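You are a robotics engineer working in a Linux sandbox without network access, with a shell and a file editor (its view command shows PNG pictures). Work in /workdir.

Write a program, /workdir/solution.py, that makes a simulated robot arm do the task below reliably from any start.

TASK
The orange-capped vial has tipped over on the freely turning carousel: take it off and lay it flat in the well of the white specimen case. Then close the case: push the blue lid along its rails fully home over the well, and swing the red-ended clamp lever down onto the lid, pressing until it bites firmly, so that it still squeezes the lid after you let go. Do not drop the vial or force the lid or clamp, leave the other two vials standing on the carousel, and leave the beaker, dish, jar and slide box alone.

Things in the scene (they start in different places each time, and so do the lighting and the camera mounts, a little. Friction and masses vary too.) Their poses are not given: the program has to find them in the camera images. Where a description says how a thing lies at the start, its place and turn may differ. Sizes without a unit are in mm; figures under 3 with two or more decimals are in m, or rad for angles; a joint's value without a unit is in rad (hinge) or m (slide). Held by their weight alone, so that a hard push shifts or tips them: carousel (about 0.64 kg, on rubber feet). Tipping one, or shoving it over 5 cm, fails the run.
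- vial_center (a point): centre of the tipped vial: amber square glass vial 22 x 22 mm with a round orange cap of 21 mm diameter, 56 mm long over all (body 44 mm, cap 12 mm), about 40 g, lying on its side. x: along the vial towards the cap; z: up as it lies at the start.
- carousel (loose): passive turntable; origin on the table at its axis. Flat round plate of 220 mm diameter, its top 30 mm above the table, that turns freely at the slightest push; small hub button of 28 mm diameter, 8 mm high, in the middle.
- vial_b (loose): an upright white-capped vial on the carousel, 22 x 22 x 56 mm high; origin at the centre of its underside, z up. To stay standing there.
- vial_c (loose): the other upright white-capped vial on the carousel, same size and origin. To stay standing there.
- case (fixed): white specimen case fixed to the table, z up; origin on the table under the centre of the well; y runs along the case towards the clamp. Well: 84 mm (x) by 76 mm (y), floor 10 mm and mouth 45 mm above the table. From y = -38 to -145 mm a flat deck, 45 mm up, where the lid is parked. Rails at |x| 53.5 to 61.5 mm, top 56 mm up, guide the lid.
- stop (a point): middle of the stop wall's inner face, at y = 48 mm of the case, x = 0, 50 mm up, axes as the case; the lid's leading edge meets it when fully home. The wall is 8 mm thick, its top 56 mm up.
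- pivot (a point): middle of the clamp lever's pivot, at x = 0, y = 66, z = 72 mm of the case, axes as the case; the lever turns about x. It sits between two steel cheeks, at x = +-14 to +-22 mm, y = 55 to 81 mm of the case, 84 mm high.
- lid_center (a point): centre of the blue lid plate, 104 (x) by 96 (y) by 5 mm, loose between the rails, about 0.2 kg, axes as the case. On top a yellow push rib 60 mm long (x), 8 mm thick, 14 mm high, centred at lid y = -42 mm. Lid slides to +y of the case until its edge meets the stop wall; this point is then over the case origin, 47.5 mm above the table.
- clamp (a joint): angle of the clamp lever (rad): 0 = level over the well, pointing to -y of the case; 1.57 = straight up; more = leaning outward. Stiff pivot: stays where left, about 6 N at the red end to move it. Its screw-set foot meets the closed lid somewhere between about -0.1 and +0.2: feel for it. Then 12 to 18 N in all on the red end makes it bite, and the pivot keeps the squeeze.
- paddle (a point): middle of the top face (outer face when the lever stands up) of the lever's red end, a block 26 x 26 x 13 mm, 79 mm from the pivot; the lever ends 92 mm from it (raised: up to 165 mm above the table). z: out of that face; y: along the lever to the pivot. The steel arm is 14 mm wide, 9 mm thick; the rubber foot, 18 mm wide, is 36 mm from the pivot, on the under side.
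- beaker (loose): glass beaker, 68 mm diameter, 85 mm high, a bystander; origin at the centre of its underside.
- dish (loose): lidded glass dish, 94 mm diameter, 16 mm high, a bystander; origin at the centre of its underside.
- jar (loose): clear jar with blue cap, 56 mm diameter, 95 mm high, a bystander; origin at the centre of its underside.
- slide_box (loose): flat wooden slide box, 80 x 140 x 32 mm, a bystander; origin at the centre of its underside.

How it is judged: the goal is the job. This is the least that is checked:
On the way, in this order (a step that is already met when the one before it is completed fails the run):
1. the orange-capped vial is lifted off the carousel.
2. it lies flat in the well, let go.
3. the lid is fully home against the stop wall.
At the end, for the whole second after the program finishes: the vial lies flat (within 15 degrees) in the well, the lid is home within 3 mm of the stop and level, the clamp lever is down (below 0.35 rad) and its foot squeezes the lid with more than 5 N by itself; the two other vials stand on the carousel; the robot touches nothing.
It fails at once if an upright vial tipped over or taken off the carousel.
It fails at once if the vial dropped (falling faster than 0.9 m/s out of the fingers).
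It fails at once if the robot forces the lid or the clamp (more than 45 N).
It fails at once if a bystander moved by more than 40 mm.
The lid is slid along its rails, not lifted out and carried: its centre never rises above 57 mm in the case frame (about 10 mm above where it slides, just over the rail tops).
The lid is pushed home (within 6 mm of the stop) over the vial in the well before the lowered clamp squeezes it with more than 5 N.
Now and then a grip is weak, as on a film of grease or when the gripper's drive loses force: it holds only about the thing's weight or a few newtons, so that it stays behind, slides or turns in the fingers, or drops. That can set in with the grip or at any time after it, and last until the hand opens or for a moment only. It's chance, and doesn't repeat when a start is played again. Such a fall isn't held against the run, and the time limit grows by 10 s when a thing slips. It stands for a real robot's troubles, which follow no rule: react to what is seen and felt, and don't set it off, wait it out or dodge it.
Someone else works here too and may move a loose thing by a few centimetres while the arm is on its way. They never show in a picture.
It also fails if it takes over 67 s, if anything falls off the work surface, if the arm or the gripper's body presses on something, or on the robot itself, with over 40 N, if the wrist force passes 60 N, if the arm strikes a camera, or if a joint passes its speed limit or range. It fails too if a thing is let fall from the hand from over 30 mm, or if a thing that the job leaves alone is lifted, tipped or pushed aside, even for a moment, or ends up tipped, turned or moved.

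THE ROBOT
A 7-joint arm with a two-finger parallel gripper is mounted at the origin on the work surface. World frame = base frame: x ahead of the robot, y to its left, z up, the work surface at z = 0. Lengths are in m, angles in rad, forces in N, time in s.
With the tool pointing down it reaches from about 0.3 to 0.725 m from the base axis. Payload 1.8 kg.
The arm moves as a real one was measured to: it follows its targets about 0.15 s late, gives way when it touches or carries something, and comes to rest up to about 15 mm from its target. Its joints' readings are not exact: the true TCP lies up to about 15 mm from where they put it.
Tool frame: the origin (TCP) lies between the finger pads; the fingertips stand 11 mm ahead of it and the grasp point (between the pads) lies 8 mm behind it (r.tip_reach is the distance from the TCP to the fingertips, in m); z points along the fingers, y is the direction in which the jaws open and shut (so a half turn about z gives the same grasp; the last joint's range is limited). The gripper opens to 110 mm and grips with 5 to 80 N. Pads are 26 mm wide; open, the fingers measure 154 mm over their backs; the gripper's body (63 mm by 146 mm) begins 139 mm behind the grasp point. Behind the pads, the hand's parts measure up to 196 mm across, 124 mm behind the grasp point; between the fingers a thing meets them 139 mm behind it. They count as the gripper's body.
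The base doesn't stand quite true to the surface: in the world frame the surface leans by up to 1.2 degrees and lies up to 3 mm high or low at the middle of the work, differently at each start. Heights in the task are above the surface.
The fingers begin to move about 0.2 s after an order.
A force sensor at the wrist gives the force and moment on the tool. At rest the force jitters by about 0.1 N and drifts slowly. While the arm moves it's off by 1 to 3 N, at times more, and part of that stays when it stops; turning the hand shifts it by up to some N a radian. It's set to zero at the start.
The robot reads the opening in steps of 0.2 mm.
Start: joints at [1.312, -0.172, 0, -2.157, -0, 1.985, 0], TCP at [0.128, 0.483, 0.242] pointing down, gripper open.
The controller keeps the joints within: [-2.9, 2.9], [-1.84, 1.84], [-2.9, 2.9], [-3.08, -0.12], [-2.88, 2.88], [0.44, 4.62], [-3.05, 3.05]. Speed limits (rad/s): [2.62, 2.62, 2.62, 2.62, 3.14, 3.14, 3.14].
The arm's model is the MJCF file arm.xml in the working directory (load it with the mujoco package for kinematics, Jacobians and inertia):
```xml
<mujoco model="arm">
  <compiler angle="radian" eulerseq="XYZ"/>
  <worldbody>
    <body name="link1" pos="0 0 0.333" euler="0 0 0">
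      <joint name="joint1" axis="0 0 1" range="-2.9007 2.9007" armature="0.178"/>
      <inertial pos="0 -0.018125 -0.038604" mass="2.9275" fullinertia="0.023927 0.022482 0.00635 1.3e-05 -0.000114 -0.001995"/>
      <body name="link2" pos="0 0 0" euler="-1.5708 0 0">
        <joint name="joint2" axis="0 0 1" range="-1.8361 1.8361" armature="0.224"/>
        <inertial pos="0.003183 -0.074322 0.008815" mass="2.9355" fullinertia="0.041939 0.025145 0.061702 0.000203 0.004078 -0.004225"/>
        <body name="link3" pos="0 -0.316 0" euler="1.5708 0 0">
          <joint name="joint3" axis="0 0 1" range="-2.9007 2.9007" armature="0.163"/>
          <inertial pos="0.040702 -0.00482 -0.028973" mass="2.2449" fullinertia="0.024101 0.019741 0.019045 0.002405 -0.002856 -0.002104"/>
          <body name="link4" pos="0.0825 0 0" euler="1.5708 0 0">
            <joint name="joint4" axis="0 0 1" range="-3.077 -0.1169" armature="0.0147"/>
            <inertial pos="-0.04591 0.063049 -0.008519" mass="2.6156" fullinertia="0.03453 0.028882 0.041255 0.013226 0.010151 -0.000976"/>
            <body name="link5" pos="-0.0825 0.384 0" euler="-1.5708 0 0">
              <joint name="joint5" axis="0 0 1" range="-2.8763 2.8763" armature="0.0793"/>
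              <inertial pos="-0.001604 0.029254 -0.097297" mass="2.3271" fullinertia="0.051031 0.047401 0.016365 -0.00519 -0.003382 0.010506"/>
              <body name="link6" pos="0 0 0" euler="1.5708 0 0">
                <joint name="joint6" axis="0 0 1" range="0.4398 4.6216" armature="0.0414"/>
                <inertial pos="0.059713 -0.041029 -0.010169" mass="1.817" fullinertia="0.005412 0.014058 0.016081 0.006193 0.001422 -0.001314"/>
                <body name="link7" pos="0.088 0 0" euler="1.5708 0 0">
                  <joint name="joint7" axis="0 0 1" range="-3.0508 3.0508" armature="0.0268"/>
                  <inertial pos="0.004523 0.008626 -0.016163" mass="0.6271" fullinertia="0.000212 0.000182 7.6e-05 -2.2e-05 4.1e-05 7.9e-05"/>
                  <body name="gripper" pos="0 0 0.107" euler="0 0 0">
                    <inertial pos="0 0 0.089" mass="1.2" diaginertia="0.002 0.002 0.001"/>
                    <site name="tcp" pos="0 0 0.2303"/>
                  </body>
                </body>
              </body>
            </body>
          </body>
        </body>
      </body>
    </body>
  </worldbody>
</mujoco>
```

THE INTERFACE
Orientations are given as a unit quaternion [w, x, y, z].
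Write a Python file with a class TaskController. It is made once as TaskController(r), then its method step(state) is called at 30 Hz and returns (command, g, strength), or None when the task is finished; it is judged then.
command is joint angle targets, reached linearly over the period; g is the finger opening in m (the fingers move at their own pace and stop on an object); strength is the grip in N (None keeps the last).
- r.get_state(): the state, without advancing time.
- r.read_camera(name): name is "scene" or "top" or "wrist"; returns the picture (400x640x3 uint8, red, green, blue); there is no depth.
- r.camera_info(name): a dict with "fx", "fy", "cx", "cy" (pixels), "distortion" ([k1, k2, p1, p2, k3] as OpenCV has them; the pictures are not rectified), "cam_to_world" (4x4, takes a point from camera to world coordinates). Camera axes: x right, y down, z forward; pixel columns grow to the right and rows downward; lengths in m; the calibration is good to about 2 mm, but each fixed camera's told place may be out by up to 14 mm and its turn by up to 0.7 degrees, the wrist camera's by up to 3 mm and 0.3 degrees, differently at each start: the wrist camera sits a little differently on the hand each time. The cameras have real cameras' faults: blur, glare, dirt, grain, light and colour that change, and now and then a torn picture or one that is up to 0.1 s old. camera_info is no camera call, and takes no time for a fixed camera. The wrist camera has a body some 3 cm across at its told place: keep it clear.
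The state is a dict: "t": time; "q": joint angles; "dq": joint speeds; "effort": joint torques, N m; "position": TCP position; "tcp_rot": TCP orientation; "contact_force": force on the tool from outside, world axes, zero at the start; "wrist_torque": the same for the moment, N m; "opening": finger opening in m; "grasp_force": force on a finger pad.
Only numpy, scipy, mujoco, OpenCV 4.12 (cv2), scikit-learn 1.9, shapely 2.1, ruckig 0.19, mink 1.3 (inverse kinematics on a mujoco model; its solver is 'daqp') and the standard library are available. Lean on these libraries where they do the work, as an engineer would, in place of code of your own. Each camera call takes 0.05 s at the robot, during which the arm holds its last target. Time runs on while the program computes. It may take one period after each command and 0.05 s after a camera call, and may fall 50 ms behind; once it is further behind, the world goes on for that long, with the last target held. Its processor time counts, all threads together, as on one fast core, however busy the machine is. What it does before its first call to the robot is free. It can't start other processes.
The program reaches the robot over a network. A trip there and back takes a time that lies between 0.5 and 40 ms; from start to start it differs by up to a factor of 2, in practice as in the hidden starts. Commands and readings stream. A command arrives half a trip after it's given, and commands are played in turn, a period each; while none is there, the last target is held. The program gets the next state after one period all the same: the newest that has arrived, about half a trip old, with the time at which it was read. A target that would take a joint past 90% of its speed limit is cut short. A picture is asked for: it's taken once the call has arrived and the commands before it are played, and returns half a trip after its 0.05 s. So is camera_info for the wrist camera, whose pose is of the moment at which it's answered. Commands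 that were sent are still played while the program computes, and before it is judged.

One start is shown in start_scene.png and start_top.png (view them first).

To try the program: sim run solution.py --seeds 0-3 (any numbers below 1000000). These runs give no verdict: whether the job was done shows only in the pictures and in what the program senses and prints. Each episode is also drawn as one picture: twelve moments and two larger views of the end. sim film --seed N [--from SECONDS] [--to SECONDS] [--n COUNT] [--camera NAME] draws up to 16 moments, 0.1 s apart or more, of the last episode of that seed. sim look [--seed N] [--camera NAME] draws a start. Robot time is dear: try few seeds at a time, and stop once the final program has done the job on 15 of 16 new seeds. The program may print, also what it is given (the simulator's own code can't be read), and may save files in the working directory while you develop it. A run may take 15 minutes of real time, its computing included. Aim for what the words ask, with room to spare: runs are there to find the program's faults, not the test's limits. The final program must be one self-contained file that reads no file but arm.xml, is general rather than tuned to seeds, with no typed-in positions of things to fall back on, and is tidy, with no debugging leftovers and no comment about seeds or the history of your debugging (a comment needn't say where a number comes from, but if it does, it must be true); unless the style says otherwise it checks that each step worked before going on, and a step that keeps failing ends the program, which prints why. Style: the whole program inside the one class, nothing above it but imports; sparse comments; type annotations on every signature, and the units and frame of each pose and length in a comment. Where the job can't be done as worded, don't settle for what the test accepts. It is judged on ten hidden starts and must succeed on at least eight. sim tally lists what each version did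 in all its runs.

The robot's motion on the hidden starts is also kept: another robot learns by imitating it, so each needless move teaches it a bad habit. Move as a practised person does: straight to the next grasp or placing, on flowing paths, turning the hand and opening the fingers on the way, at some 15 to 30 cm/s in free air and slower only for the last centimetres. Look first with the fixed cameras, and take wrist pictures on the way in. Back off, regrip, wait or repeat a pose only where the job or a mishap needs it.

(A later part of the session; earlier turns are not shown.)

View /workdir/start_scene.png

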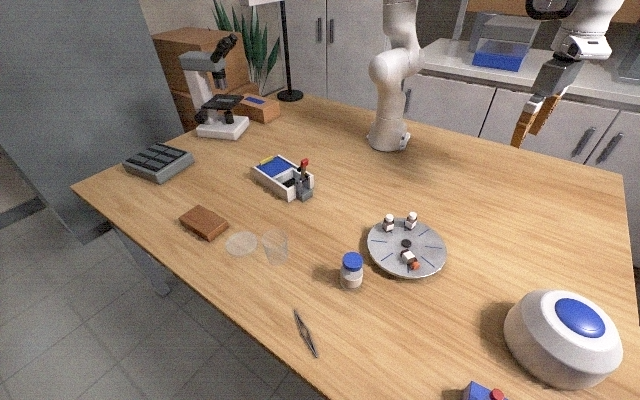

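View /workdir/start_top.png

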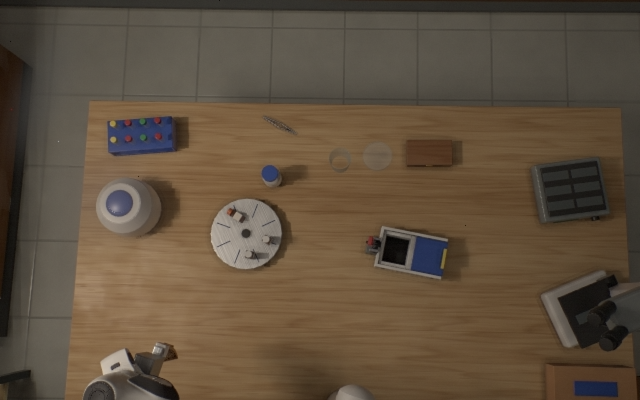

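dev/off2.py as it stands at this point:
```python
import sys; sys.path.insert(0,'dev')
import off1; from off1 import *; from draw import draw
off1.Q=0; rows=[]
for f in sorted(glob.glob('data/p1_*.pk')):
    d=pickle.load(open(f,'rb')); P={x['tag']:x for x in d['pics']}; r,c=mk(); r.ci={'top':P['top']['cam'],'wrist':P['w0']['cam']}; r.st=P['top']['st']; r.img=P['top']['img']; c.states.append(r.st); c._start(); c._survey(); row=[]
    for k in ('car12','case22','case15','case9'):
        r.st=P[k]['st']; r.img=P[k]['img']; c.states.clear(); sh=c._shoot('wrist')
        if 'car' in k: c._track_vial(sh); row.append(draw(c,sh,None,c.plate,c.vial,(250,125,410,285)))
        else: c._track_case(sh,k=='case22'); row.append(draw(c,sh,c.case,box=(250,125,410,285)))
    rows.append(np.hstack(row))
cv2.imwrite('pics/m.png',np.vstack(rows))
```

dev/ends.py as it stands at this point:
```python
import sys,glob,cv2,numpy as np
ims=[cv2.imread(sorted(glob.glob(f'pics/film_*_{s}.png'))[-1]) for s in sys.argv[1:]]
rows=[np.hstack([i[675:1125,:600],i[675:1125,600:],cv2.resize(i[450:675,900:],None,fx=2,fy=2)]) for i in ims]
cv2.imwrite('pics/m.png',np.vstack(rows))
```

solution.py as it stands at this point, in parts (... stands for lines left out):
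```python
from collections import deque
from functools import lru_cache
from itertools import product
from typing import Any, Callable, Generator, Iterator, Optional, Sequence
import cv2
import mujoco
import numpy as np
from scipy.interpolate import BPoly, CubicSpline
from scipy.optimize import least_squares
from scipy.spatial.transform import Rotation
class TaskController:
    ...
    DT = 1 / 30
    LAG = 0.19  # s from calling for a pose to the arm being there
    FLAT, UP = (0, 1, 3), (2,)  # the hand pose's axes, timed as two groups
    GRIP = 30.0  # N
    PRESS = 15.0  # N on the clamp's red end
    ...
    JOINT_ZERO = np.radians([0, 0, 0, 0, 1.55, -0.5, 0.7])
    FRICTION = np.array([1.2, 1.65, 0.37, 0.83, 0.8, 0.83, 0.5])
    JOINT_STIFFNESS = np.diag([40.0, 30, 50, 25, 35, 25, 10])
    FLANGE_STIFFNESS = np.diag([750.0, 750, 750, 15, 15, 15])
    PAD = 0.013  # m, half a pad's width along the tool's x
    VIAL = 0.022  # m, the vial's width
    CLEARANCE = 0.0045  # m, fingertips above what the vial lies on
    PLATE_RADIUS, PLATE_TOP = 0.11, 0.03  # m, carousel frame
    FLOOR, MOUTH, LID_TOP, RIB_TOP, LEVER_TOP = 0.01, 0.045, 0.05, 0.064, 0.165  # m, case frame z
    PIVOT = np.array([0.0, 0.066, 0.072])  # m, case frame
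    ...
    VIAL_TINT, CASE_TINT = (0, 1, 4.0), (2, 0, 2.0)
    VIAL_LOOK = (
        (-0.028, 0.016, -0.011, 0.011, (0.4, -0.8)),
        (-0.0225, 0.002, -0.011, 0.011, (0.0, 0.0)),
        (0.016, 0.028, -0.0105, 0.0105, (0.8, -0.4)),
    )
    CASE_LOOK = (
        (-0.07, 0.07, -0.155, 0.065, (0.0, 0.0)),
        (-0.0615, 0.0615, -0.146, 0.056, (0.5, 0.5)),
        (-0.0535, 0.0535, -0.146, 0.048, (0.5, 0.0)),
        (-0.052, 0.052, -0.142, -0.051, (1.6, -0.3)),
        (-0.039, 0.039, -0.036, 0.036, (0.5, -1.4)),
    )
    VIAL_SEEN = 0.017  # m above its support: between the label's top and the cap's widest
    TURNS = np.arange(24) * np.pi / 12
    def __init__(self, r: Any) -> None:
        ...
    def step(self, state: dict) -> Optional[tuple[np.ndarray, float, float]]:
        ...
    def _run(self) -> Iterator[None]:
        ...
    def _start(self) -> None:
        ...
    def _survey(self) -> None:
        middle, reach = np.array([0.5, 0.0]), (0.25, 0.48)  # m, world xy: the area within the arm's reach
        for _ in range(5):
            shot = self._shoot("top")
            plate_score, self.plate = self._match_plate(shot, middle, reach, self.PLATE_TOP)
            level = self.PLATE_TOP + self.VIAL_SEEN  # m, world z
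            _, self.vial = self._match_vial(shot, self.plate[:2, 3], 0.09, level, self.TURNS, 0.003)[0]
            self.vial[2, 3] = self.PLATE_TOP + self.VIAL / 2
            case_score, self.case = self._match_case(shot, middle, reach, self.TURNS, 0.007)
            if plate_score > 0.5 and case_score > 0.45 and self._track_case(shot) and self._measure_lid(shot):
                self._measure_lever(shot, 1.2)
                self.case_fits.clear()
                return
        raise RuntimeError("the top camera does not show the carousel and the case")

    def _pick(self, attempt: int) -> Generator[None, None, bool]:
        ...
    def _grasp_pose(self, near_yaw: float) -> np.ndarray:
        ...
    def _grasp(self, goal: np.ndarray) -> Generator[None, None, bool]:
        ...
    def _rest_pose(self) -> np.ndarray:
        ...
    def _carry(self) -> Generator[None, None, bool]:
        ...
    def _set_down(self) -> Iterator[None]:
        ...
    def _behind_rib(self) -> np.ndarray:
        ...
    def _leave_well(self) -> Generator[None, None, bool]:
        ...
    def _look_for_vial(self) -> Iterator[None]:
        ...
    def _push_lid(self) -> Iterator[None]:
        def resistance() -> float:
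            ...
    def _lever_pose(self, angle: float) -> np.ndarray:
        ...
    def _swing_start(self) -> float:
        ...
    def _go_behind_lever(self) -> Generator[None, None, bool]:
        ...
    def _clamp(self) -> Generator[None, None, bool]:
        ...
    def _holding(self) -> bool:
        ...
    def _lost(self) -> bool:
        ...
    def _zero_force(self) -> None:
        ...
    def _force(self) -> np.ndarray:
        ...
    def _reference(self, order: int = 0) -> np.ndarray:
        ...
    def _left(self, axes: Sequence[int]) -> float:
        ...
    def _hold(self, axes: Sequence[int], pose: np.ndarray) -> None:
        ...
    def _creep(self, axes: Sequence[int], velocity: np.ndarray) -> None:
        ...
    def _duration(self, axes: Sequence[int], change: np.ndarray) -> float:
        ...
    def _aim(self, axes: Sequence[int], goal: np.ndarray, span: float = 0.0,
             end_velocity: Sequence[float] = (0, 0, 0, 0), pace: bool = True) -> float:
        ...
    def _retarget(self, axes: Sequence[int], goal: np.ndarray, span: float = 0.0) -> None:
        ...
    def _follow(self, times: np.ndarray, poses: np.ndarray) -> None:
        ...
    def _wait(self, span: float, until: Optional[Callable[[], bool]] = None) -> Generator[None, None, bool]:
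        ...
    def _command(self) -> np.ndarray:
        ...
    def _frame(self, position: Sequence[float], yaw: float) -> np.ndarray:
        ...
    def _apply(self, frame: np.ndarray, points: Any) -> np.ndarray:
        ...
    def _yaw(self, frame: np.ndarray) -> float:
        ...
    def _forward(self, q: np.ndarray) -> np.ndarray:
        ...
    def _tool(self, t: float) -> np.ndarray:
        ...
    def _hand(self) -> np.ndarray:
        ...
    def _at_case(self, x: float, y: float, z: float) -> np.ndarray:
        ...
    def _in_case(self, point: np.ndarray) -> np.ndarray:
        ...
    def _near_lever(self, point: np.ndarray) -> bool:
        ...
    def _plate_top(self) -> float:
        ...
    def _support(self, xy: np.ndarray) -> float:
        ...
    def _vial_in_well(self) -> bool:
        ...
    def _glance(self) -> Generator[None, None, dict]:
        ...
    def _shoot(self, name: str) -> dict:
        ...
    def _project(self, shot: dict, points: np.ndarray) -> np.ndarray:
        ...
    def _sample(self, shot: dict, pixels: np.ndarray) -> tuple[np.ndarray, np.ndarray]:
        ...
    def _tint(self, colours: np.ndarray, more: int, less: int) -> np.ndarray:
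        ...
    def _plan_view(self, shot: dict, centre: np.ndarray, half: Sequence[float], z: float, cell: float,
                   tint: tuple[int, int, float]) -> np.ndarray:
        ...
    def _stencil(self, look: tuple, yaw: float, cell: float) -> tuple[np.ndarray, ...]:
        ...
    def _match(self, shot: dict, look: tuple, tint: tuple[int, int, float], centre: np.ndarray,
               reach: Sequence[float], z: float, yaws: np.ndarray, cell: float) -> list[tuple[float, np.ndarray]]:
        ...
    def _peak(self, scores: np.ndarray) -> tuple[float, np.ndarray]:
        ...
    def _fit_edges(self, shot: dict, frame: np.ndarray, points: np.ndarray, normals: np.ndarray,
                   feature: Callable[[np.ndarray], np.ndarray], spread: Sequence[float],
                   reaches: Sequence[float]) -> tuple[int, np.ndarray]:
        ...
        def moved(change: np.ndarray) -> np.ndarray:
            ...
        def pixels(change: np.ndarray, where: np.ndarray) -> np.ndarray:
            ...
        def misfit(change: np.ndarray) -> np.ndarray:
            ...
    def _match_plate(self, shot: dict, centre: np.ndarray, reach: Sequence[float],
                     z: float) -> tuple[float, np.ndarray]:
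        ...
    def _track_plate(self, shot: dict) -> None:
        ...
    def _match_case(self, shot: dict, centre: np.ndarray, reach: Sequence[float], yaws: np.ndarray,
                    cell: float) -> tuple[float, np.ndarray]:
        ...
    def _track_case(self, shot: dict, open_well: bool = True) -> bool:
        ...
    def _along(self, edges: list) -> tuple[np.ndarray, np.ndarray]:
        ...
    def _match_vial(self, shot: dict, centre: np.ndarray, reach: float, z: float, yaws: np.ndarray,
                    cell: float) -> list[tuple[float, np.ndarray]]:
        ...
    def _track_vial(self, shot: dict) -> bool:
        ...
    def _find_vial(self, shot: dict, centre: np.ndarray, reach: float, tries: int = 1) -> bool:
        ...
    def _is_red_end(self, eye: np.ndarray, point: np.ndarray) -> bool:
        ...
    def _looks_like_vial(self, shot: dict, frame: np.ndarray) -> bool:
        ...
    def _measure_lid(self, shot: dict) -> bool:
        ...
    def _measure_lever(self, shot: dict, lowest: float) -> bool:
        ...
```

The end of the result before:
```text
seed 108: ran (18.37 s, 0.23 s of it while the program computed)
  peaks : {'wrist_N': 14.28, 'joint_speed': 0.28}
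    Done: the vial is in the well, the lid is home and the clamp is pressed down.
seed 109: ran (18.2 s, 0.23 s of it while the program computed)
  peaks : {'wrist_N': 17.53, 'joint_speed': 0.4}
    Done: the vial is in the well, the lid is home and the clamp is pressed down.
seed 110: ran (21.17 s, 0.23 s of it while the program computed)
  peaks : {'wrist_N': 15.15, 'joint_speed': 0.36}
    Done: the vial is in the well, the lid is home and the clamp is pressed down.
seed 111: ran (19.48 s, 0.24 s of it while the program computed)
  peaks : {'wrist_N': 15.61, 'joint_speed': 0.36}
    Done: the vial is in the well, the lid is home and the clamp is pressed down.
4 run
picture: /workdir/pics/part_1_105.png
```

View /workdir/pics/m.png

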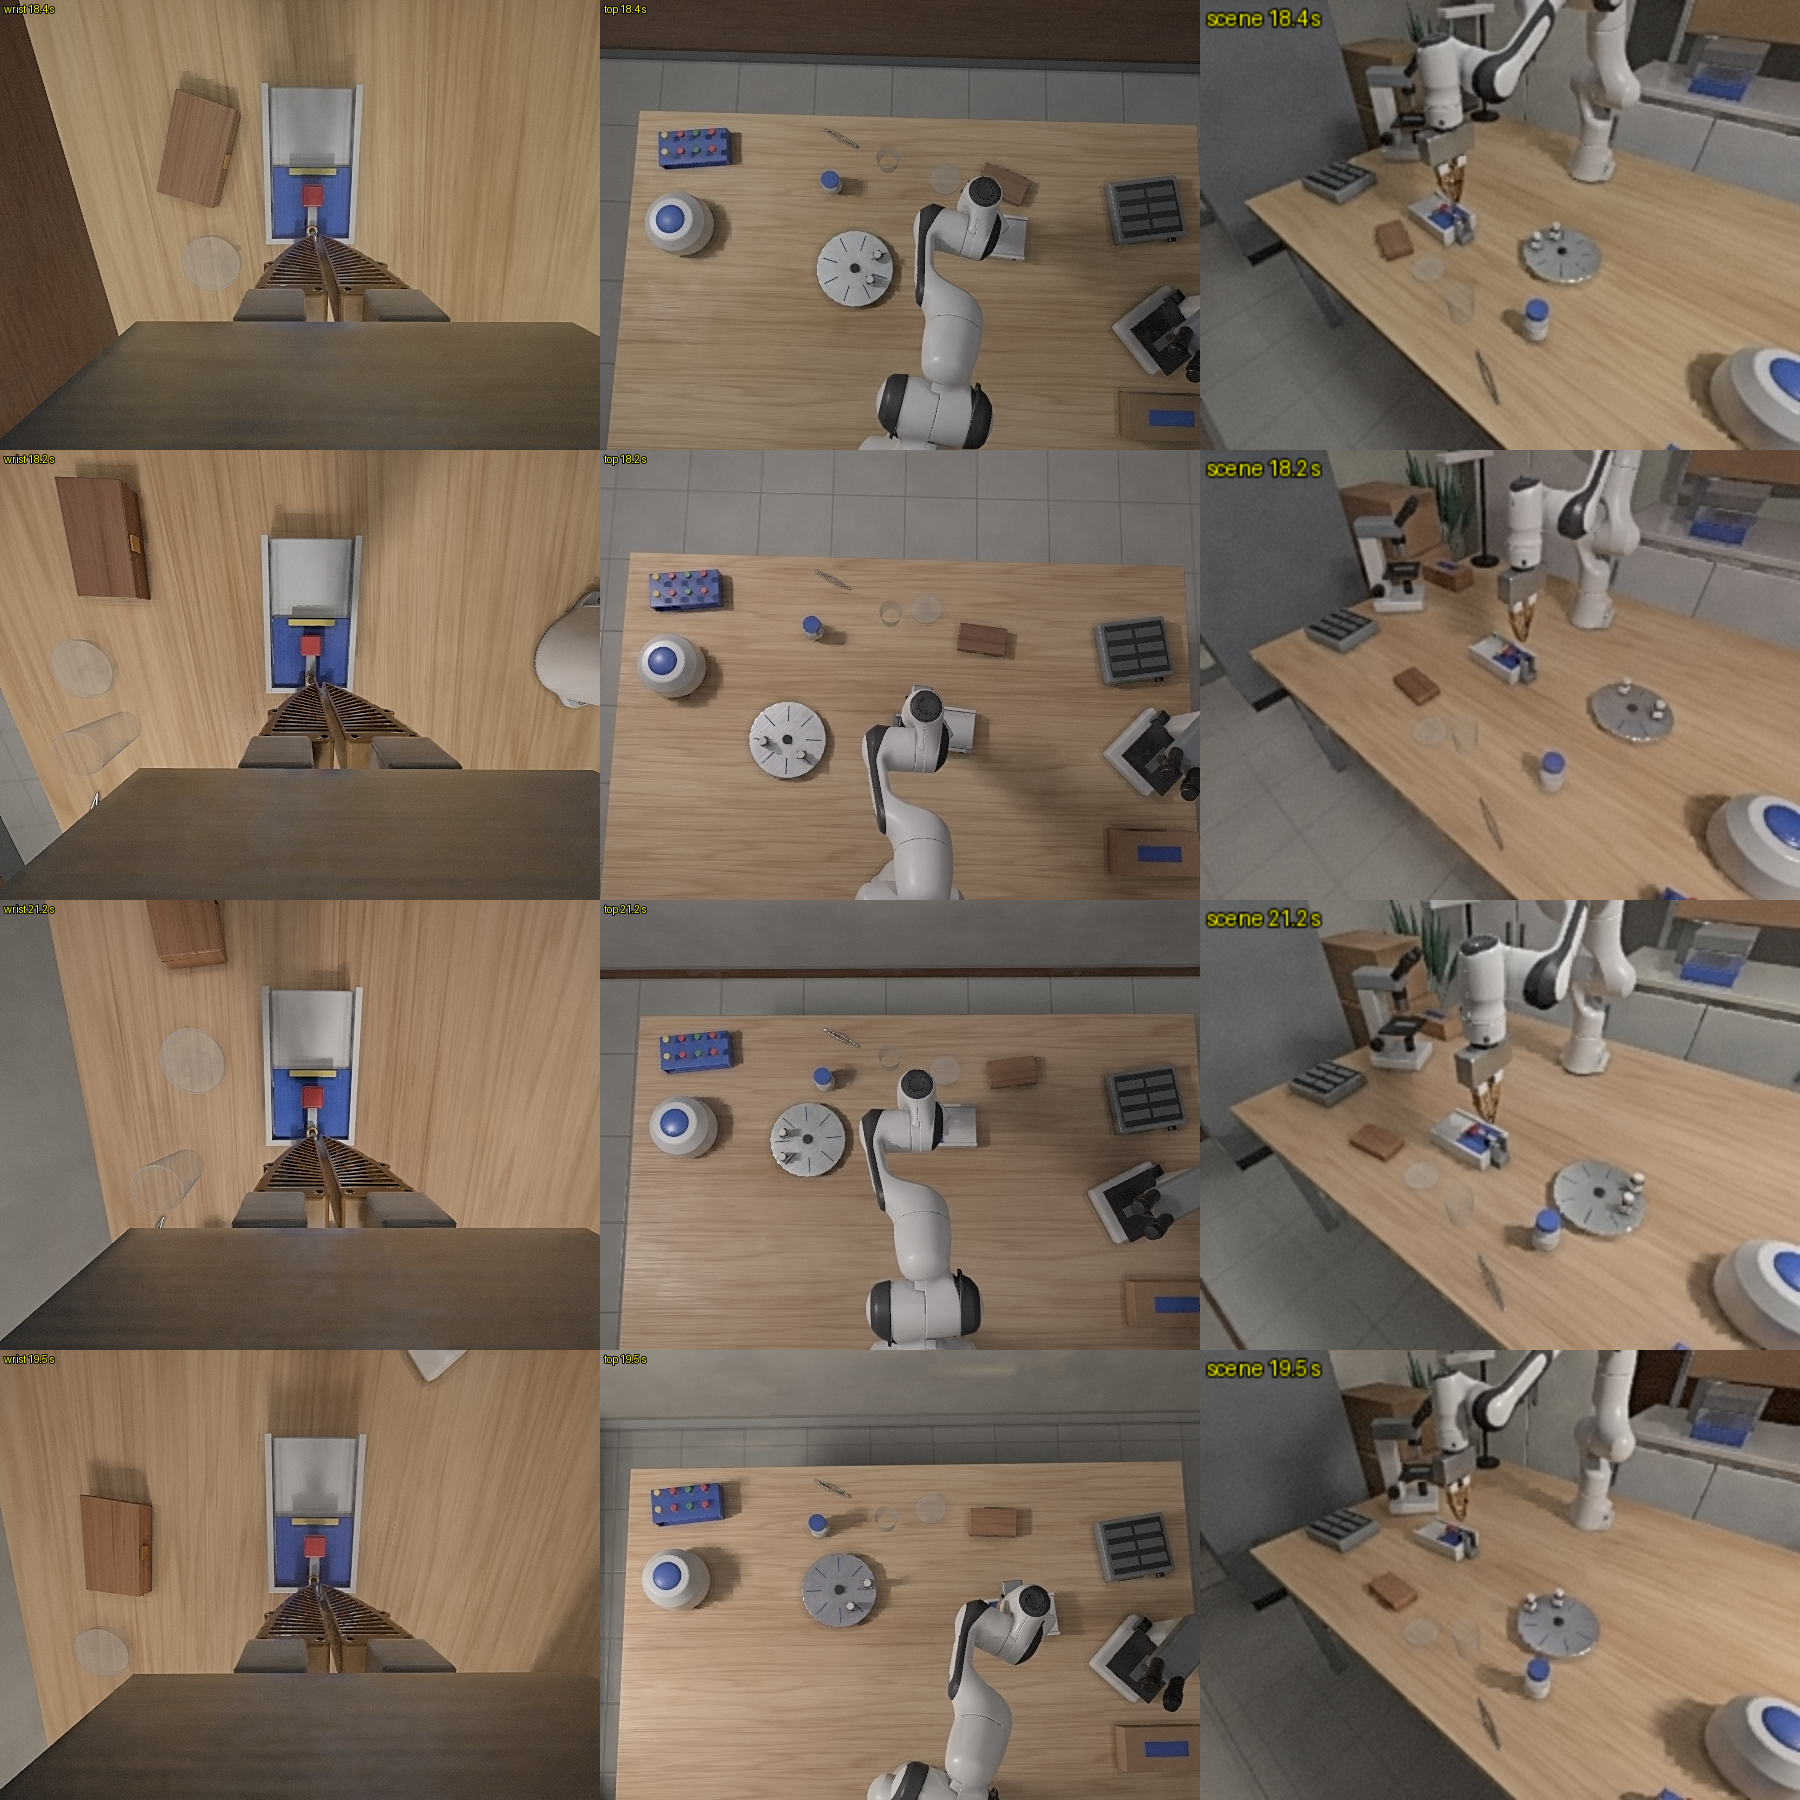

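```bash
cd /workdir && sim film --seed 110 --from 0 --to 13.5 --n 16 --camera wrist
```

View /workdir/pics/part_1_105.png

```text
picture: /workdir/pics/part_2_110.png
```

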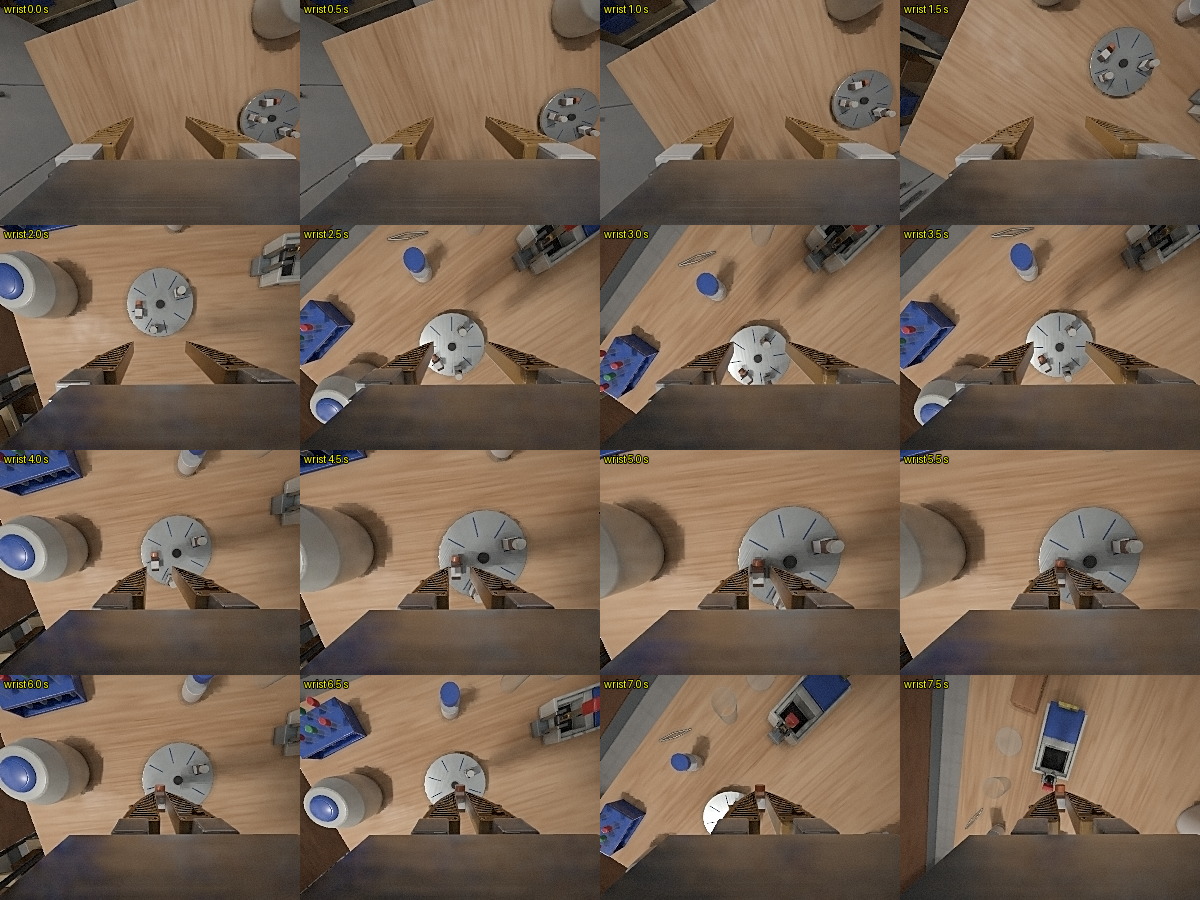

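View /workdir/pics/part_2_110.png

```bash
cd /workdir && cat dev/probe0.py
```

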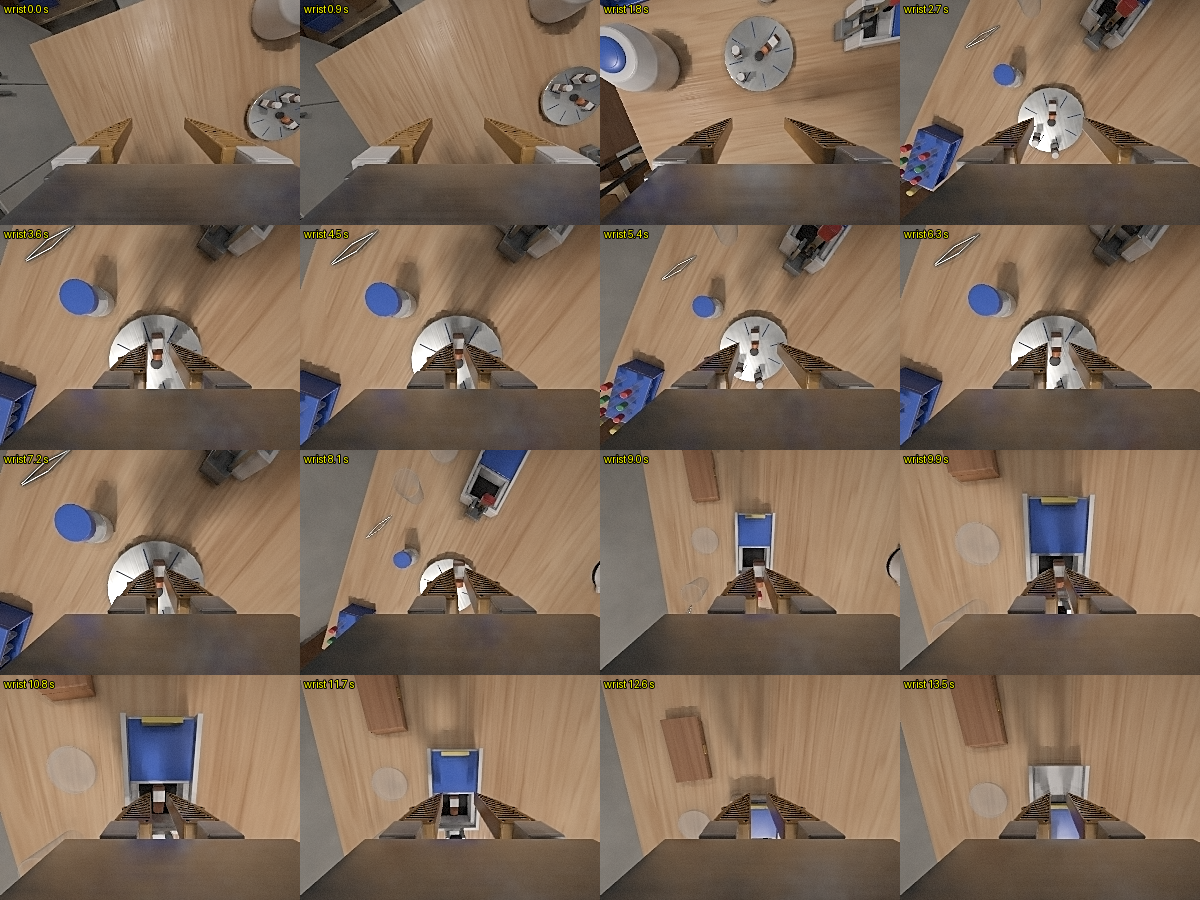

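```text
import numpy as np, pickle, time, os
class TaskController:
    def __init__(s, r):
        s.r=r
    def step(s, st):
        r=s.r
        d={'st':st,'tip':r.tip_reach}
        for n in ('top','scene','wrist'):
            d[n]=[r.read_camera(n) for _ in range(2)]
            d[n+'_i']=r.camera_info(n)
        k=len([f for f in os.listdir('/workdir/data') if f.startswith('start')])
        pickle.dump(d,open(f'/workdir/data/start_{time.time_ns()}.pk','wb'))
        return None
```

```bash
cd /workdir && sim run dev/probe0.py --seeds 105 | head -2; cat > dev/off2.py <<'E'
import sys; sys.path.insert(0,'.')
import pickle,glob,time,numpy as np,cv2
from solution import TaskController
np.set_printoptions(precision=3,suppress=True,linewidth=200)
class R:
    tip_reach=.011
    def read_camera(s,n): return s.img
    def get_state(s): return s.st
    def camera_info(s,n): return s.ci[n]
tiles=[]
for f in sorted(glob.glob('data/start_*.pk')):
  d=pickle.load(open(f,'rb'))
  for k in (0,1):
    r=R(); c=TaskController(r); r.ci={n:d[n+'_i'] for n in('top','wrist')}; r.st=d['st']; r.img=d['top'][k]; c.states.append(r.st); c._start(); c._survey()
    sh=c._shoot('top'); ms=c._match_vial(sh,c.plate[:2,3],.09,.047,c.TURNS,.003)
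    v=c.vial.copy()
    oth=[m for m in ms if np.linalg.norm((m[1]-ms[0][1])[:2,3])>.015 or abs(np.cos(c._yaw(m[1])-c._yaw(ms[0][1])))<.8][0]
    t=time.time(); ok=c._find_vial(sh,c.plate[:2,3],.09,tries=3); t=time.time()-t
    print(k,'%.2f next %.2f'%(ms[0][0],oth[0]),v[:2,3],round(np.degrees(c._yaw(v))),ok,c.vial[:2,3],round(np.degrees(c._yaw(c.vial))),round(t,3))
  p=c._project(sh,c.plate[:3,3]).astype(int); im=cv2.resize(r.img[p[1]-45:p[1]+45,p[0]-45:p[0]+45,::-1],None,fx=3,fy=3,interpolation=cv2.INTER_CUBIC)
  a=(c._project(sh,c._apply(v,[[-.028,0,0],[.028,0,0]]))-p+45.5)*3
  cv2.arrowedLine(im,tuple(map(int,a[0])),tuple(map(int,a[1])),(0,255,0),1); tiles.append(im)
tiles+= [tiles[0]*0]*(-len(tiles)%6)
cv2.imwrite('pics/m.png',np.vstack([np.hstack(tiles[i:i+6]) for i in range(0,len(tiles),6)]))
E
python dev/off2.py
```

View /workdir/pics/m.png

```text
seed 105: ran (1.63 s)
  peaks (forces smoothed over 0.04 s; joint_speed as a share of its limit): {'wrist_N': 0.06, 'joint_speed': 0.0}
0 0.72 next 0.55 [0.551 0.376] 71 True [0.551 0.376] 70 0.041
1 0.72 next 0.55 [0.551 0.376] 71 True [0.551 0.376] 70 0.04
0 0.66 next 0.56 [0.561 0.159] 61 True [0.561 0.16 ] 62 0.04
1 0.66 next 0.56 [0.561 0.159] 61 True [0.561 0.16 ] 62 0.04
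0 0.74 next 0.59 [0.405 0.207] 67 True [0.406 0.206] 68 0.04
1 0.75 next 0.59 [0.405 0.207] 67 True [0.406 0.206] 68 0.04
0 0.76 next 0.58 [0.64  0.123] -143 True [0.641 0.122] -145 0.039
1 0.77 next 0.58 [0.64  0.123] -143 True [0.641 0.123] -145 0.04
0 0.71 next 0.54 [0.563 0.21 ] 179 True [0.563 0.209] 179 0.04
1 0.71 next 0.54 [0.563 0.21 ] 179 True [0.563 0.209] 179 0.04
0 0.68 next 0.57 [0.52  0.297] 129 True [0.519 0.296] 128 0.04
1 0.68 next 0.57 [0.52  0.297] 129 True [0.519 0.297] 128 0.04
0 0.65 next 0.54 [0.401 0.178] -27 True [0.401 0.177] -26 0.039
1 0.63 next 0.52 [0.401 0.178] -26 True [0.401 0.177] -25 0.04
0 0.71 next 0.57 [0.487 0.195] 145 True [0.487 0.195] 144 0.04
1 0.71 next 0.57 [0.487 0.195] 145 True [0.487 0.195] 144 0.04
0 0.69 next 0.55 [0.535 0.082] -15 True [0.534 0.081] -6 0.04
1 0.69 next 0.55 [0.535 0.082] -15 True [0.534 0.081] -6 0.04
0 0.63 next 0.55 [0.379 0.291] 58 True [0.378 0.291] 58 0.04
1 0.63 next 0.55 [0.379 0.291] 58 True [0.378 0.291] 58 0.039
0 0.74 next 0.59 [0.479 0.32 ] -118 True [0.478 0.32 ] -116 0.04
1 0.74 next 0.59 [0.479 0.32 ] -118 True [0.478 0.32 ] -116 0.04
0 0.70 next 0.53 [0.543 0.251] -151 True [0.543 0.251] -152 0.04
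1 0.70 next 0.54 [0.543 0.251] -151 True [0.543 0.251] -152 0.039
0 0.57 next 0.56 [0.492 0.355] -58 True [0.492 0.355] -66 0.04
1 0.57 next 0.57 [0.492 0.355] -58 True [0.492 0.355] -66 0.04
0 0.76 next 0.53 [0.634 0.17 ] -120 True [0.634 0.17 ] -119 0.04
1 0.69 next 0.49 [0.634 0.17 ] -120 True [0.634 0.17 ] -119 0.04
0 0.76 next 0.58 [0.457 0.12 ] -98 True [0.456 0.12 ] -98 0.039
1 0.77 next 0.57 [0.457 0.12 ] -98 True [0.456 0.12 ] -98 0.04
0 0.75 next 0.59 [0.483 0.295] -126 True [0.484 0.294] -127 0.04
1 0.74 next 0.59 [0.483 0.295] -126 True [0.484 0.294] -127 0.039
0 0.54 next 0.53 [0.61  0.249] -45 True [0.543 0.407] -10 0.051
1 0.57 next 0.55 [0.543 0.408] -15 True [0.543 0.407] -9 0.04
```

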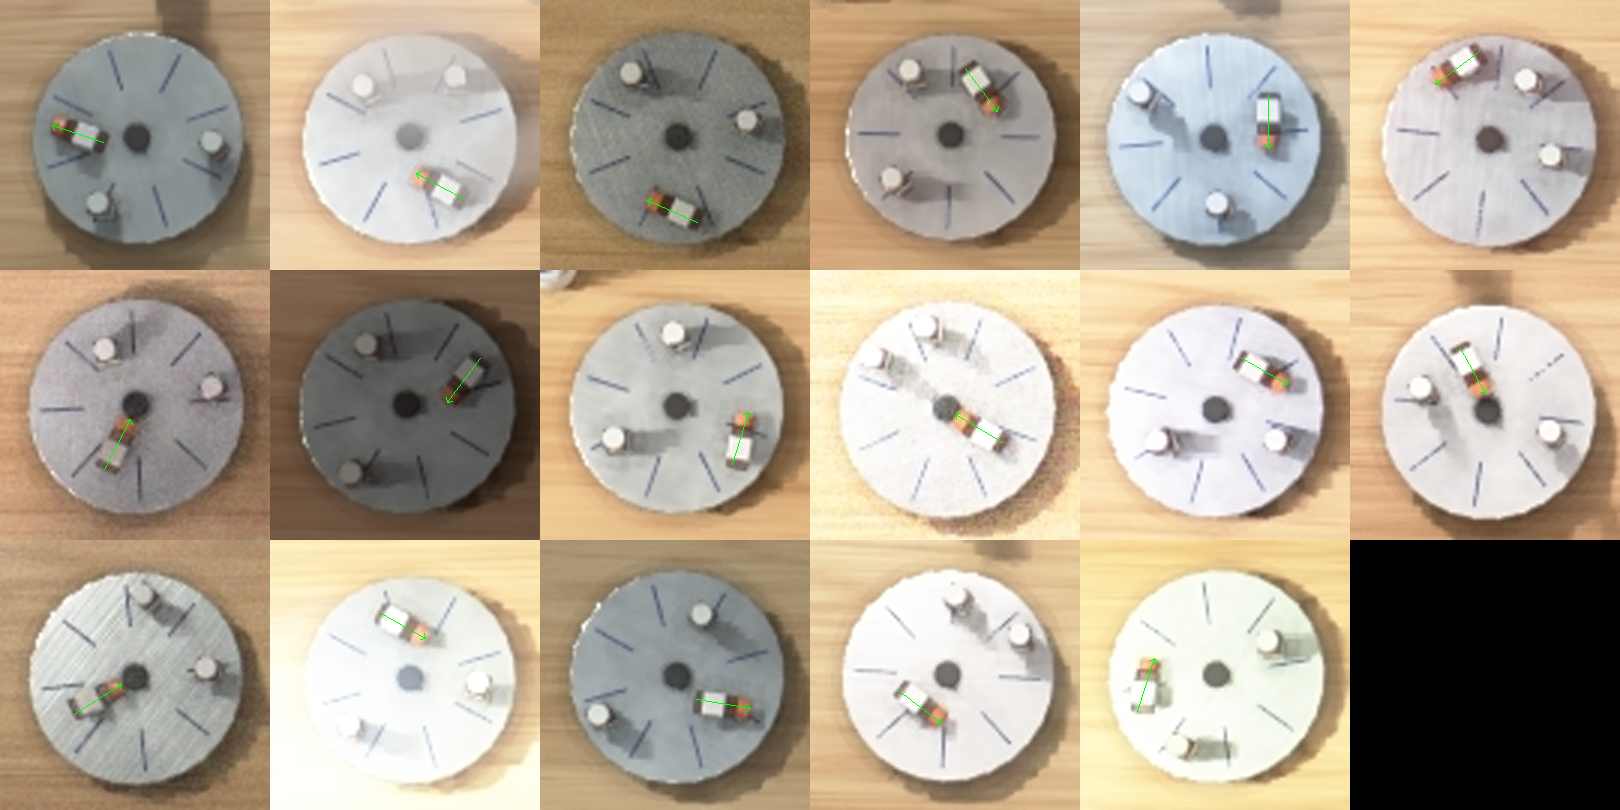

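```bash
cd /workdir && python - <<'E'
s=open('solution.py').read()
def rep(a,b):
    global s
    assert s.count(a)==1,a
    s=s.replace(a,b)
rep("""            level = self.PLATE_TOP + self.VIAL_SEEN  # m, world z
            _, self.vial = self._match_vial(shot, self.plate[:2, 3], 0.09, level, self.TURNS, 0.003)[0]
            self.vial[2, 3] = self.PLATE_TOP + self.VIAL / 2
""","")
rep("""                self.case_fits.clear()
""","""                self.case_fits.clear()
                if not self._find_vial(shot, self.plate[:2, 3], 0.09, tries=3):  # left to the wrist camera
                    self.vial = self.plate @ self._frame((0, 0, self.VIAL / 2), 0.0)
""")
open('solution.py','w').write(s)
E
python dev/off1.py | cut -d' ' -f1,6- ; sim run solution.py --seeds 112-115 | grep -v -E "printed|drawn" | sed "s/(forces smoothed.*limit)//"; python dev/ends.py 112 113 114 115
```

View /workdir/pics/m.png

```text
1 0.14 [ 0.583 -0.134 -0.006] 15.4 -0.1008 1.9700000000000006 [0.551 0.376] 70
1 0.13 [ 0.454 -0.169  0.01 ] -17.4 -0.0916 1.7800000000000005 [0.561 0.16 ] 62
1 0.13 [ 0.434 -0.128  0.003] -14.3 -0.0963 1.6200000000000003 [0.406 0.206] 68
1 0.13 [ 0.522 -0.167 -0.003] -15.0 -0.1046 1.7500000000000007 [0.641 0.122] -145
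1 0.13 [0.523 0.003 0.008] -8.1 -0.103 1.8000000000000005 [0.563 0.209] 179
1 0.13 [ 0.565 -0.23   0.011] 2.7 -0.1029 1.9200000000000006 [0.519 0.296] 128
1 0.13 [ 0.426 -0.216  0.006] -3.9 -0.0983 1.8800000000000006 [0.401 0.177] -26
1 0.13 [ 0.552 -0.151  0.005] 9.5 -0.1044 1.4600000000000002 [0.487 0.195] 144
1 0.13 [ 0.495 -0.177  0.004] -9.3 -0.0928 1.47 [0.534 0.081] -6
1 0.13 [ 0.468 -0.27   0.011] 9.2 -0.0907 1.9400000000000008 [0.378 0.291] 58
1 0.13 [ 0.636 -0.078  0.   ] -12.6 -0.1102 1.7200000000000004 [0.478 0.32 ] -116
1 0.13 [ 0.602 -0.077  0.01 ] -11.5 -0.1077 1.5100000000000002 [0.543 0.251] -152
1 0.13 [ 0.493 -0.07   0.013] -8.6 -0.0907 1.8300000000000007 [0.492 0.355] -66
1 0.13 [ 0.546 -0.114  0.001] -16.1 -0.0912 1.6800000000000004 [0.634 0.17 ] -119
1 0.13 [ 0.448 -0.07   0.008] 12.8 -0.1 1.8600000000000005 [0.456 0.12 ] -98
1 0.13 [ 0.514 -0.002  0.007] -15.8 -0.1097 1.8400000000000005 [0.484 0.294] -127
1 0.14 [ 0.645 -0.061 -0.001] -0.4 -0.1084 1.6500000000000004 [0.543 0.407] -10
seed 112: ran (18.33 s, 0.23 s of it while the program computed)
  peaks : {'wrist_N': 15.83, 'joint_speed': 0.49}
    Done: the vial is in the well, the lid is home and the clamp is pressed down.
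seed 113: ran (21.81 s, 0.24 s of it while the program computed)
  peaks : {'wrist_N': 15.03, 'joint_speed': 0.34}
    Done: the vial is in the well, the lid is home and the clamp is pressed down.
seed 114: ran (18.13 s, 0.23 s of it while the program computed)
  peaks : {'wrist_N': 17.42, 'joint_speed': 0.4}
    Done: the vial is in the well, the lid is home and the clamp is pressed down.
seed 115: ran (18.84 s, 0.23 s of it while the program computed)
  peaks : {'wrist_N': 15.75, 'joint_speed': 0.54}
    Done: the vial is in the well, the lid is home and the clamp is pressed down.
4 run
```

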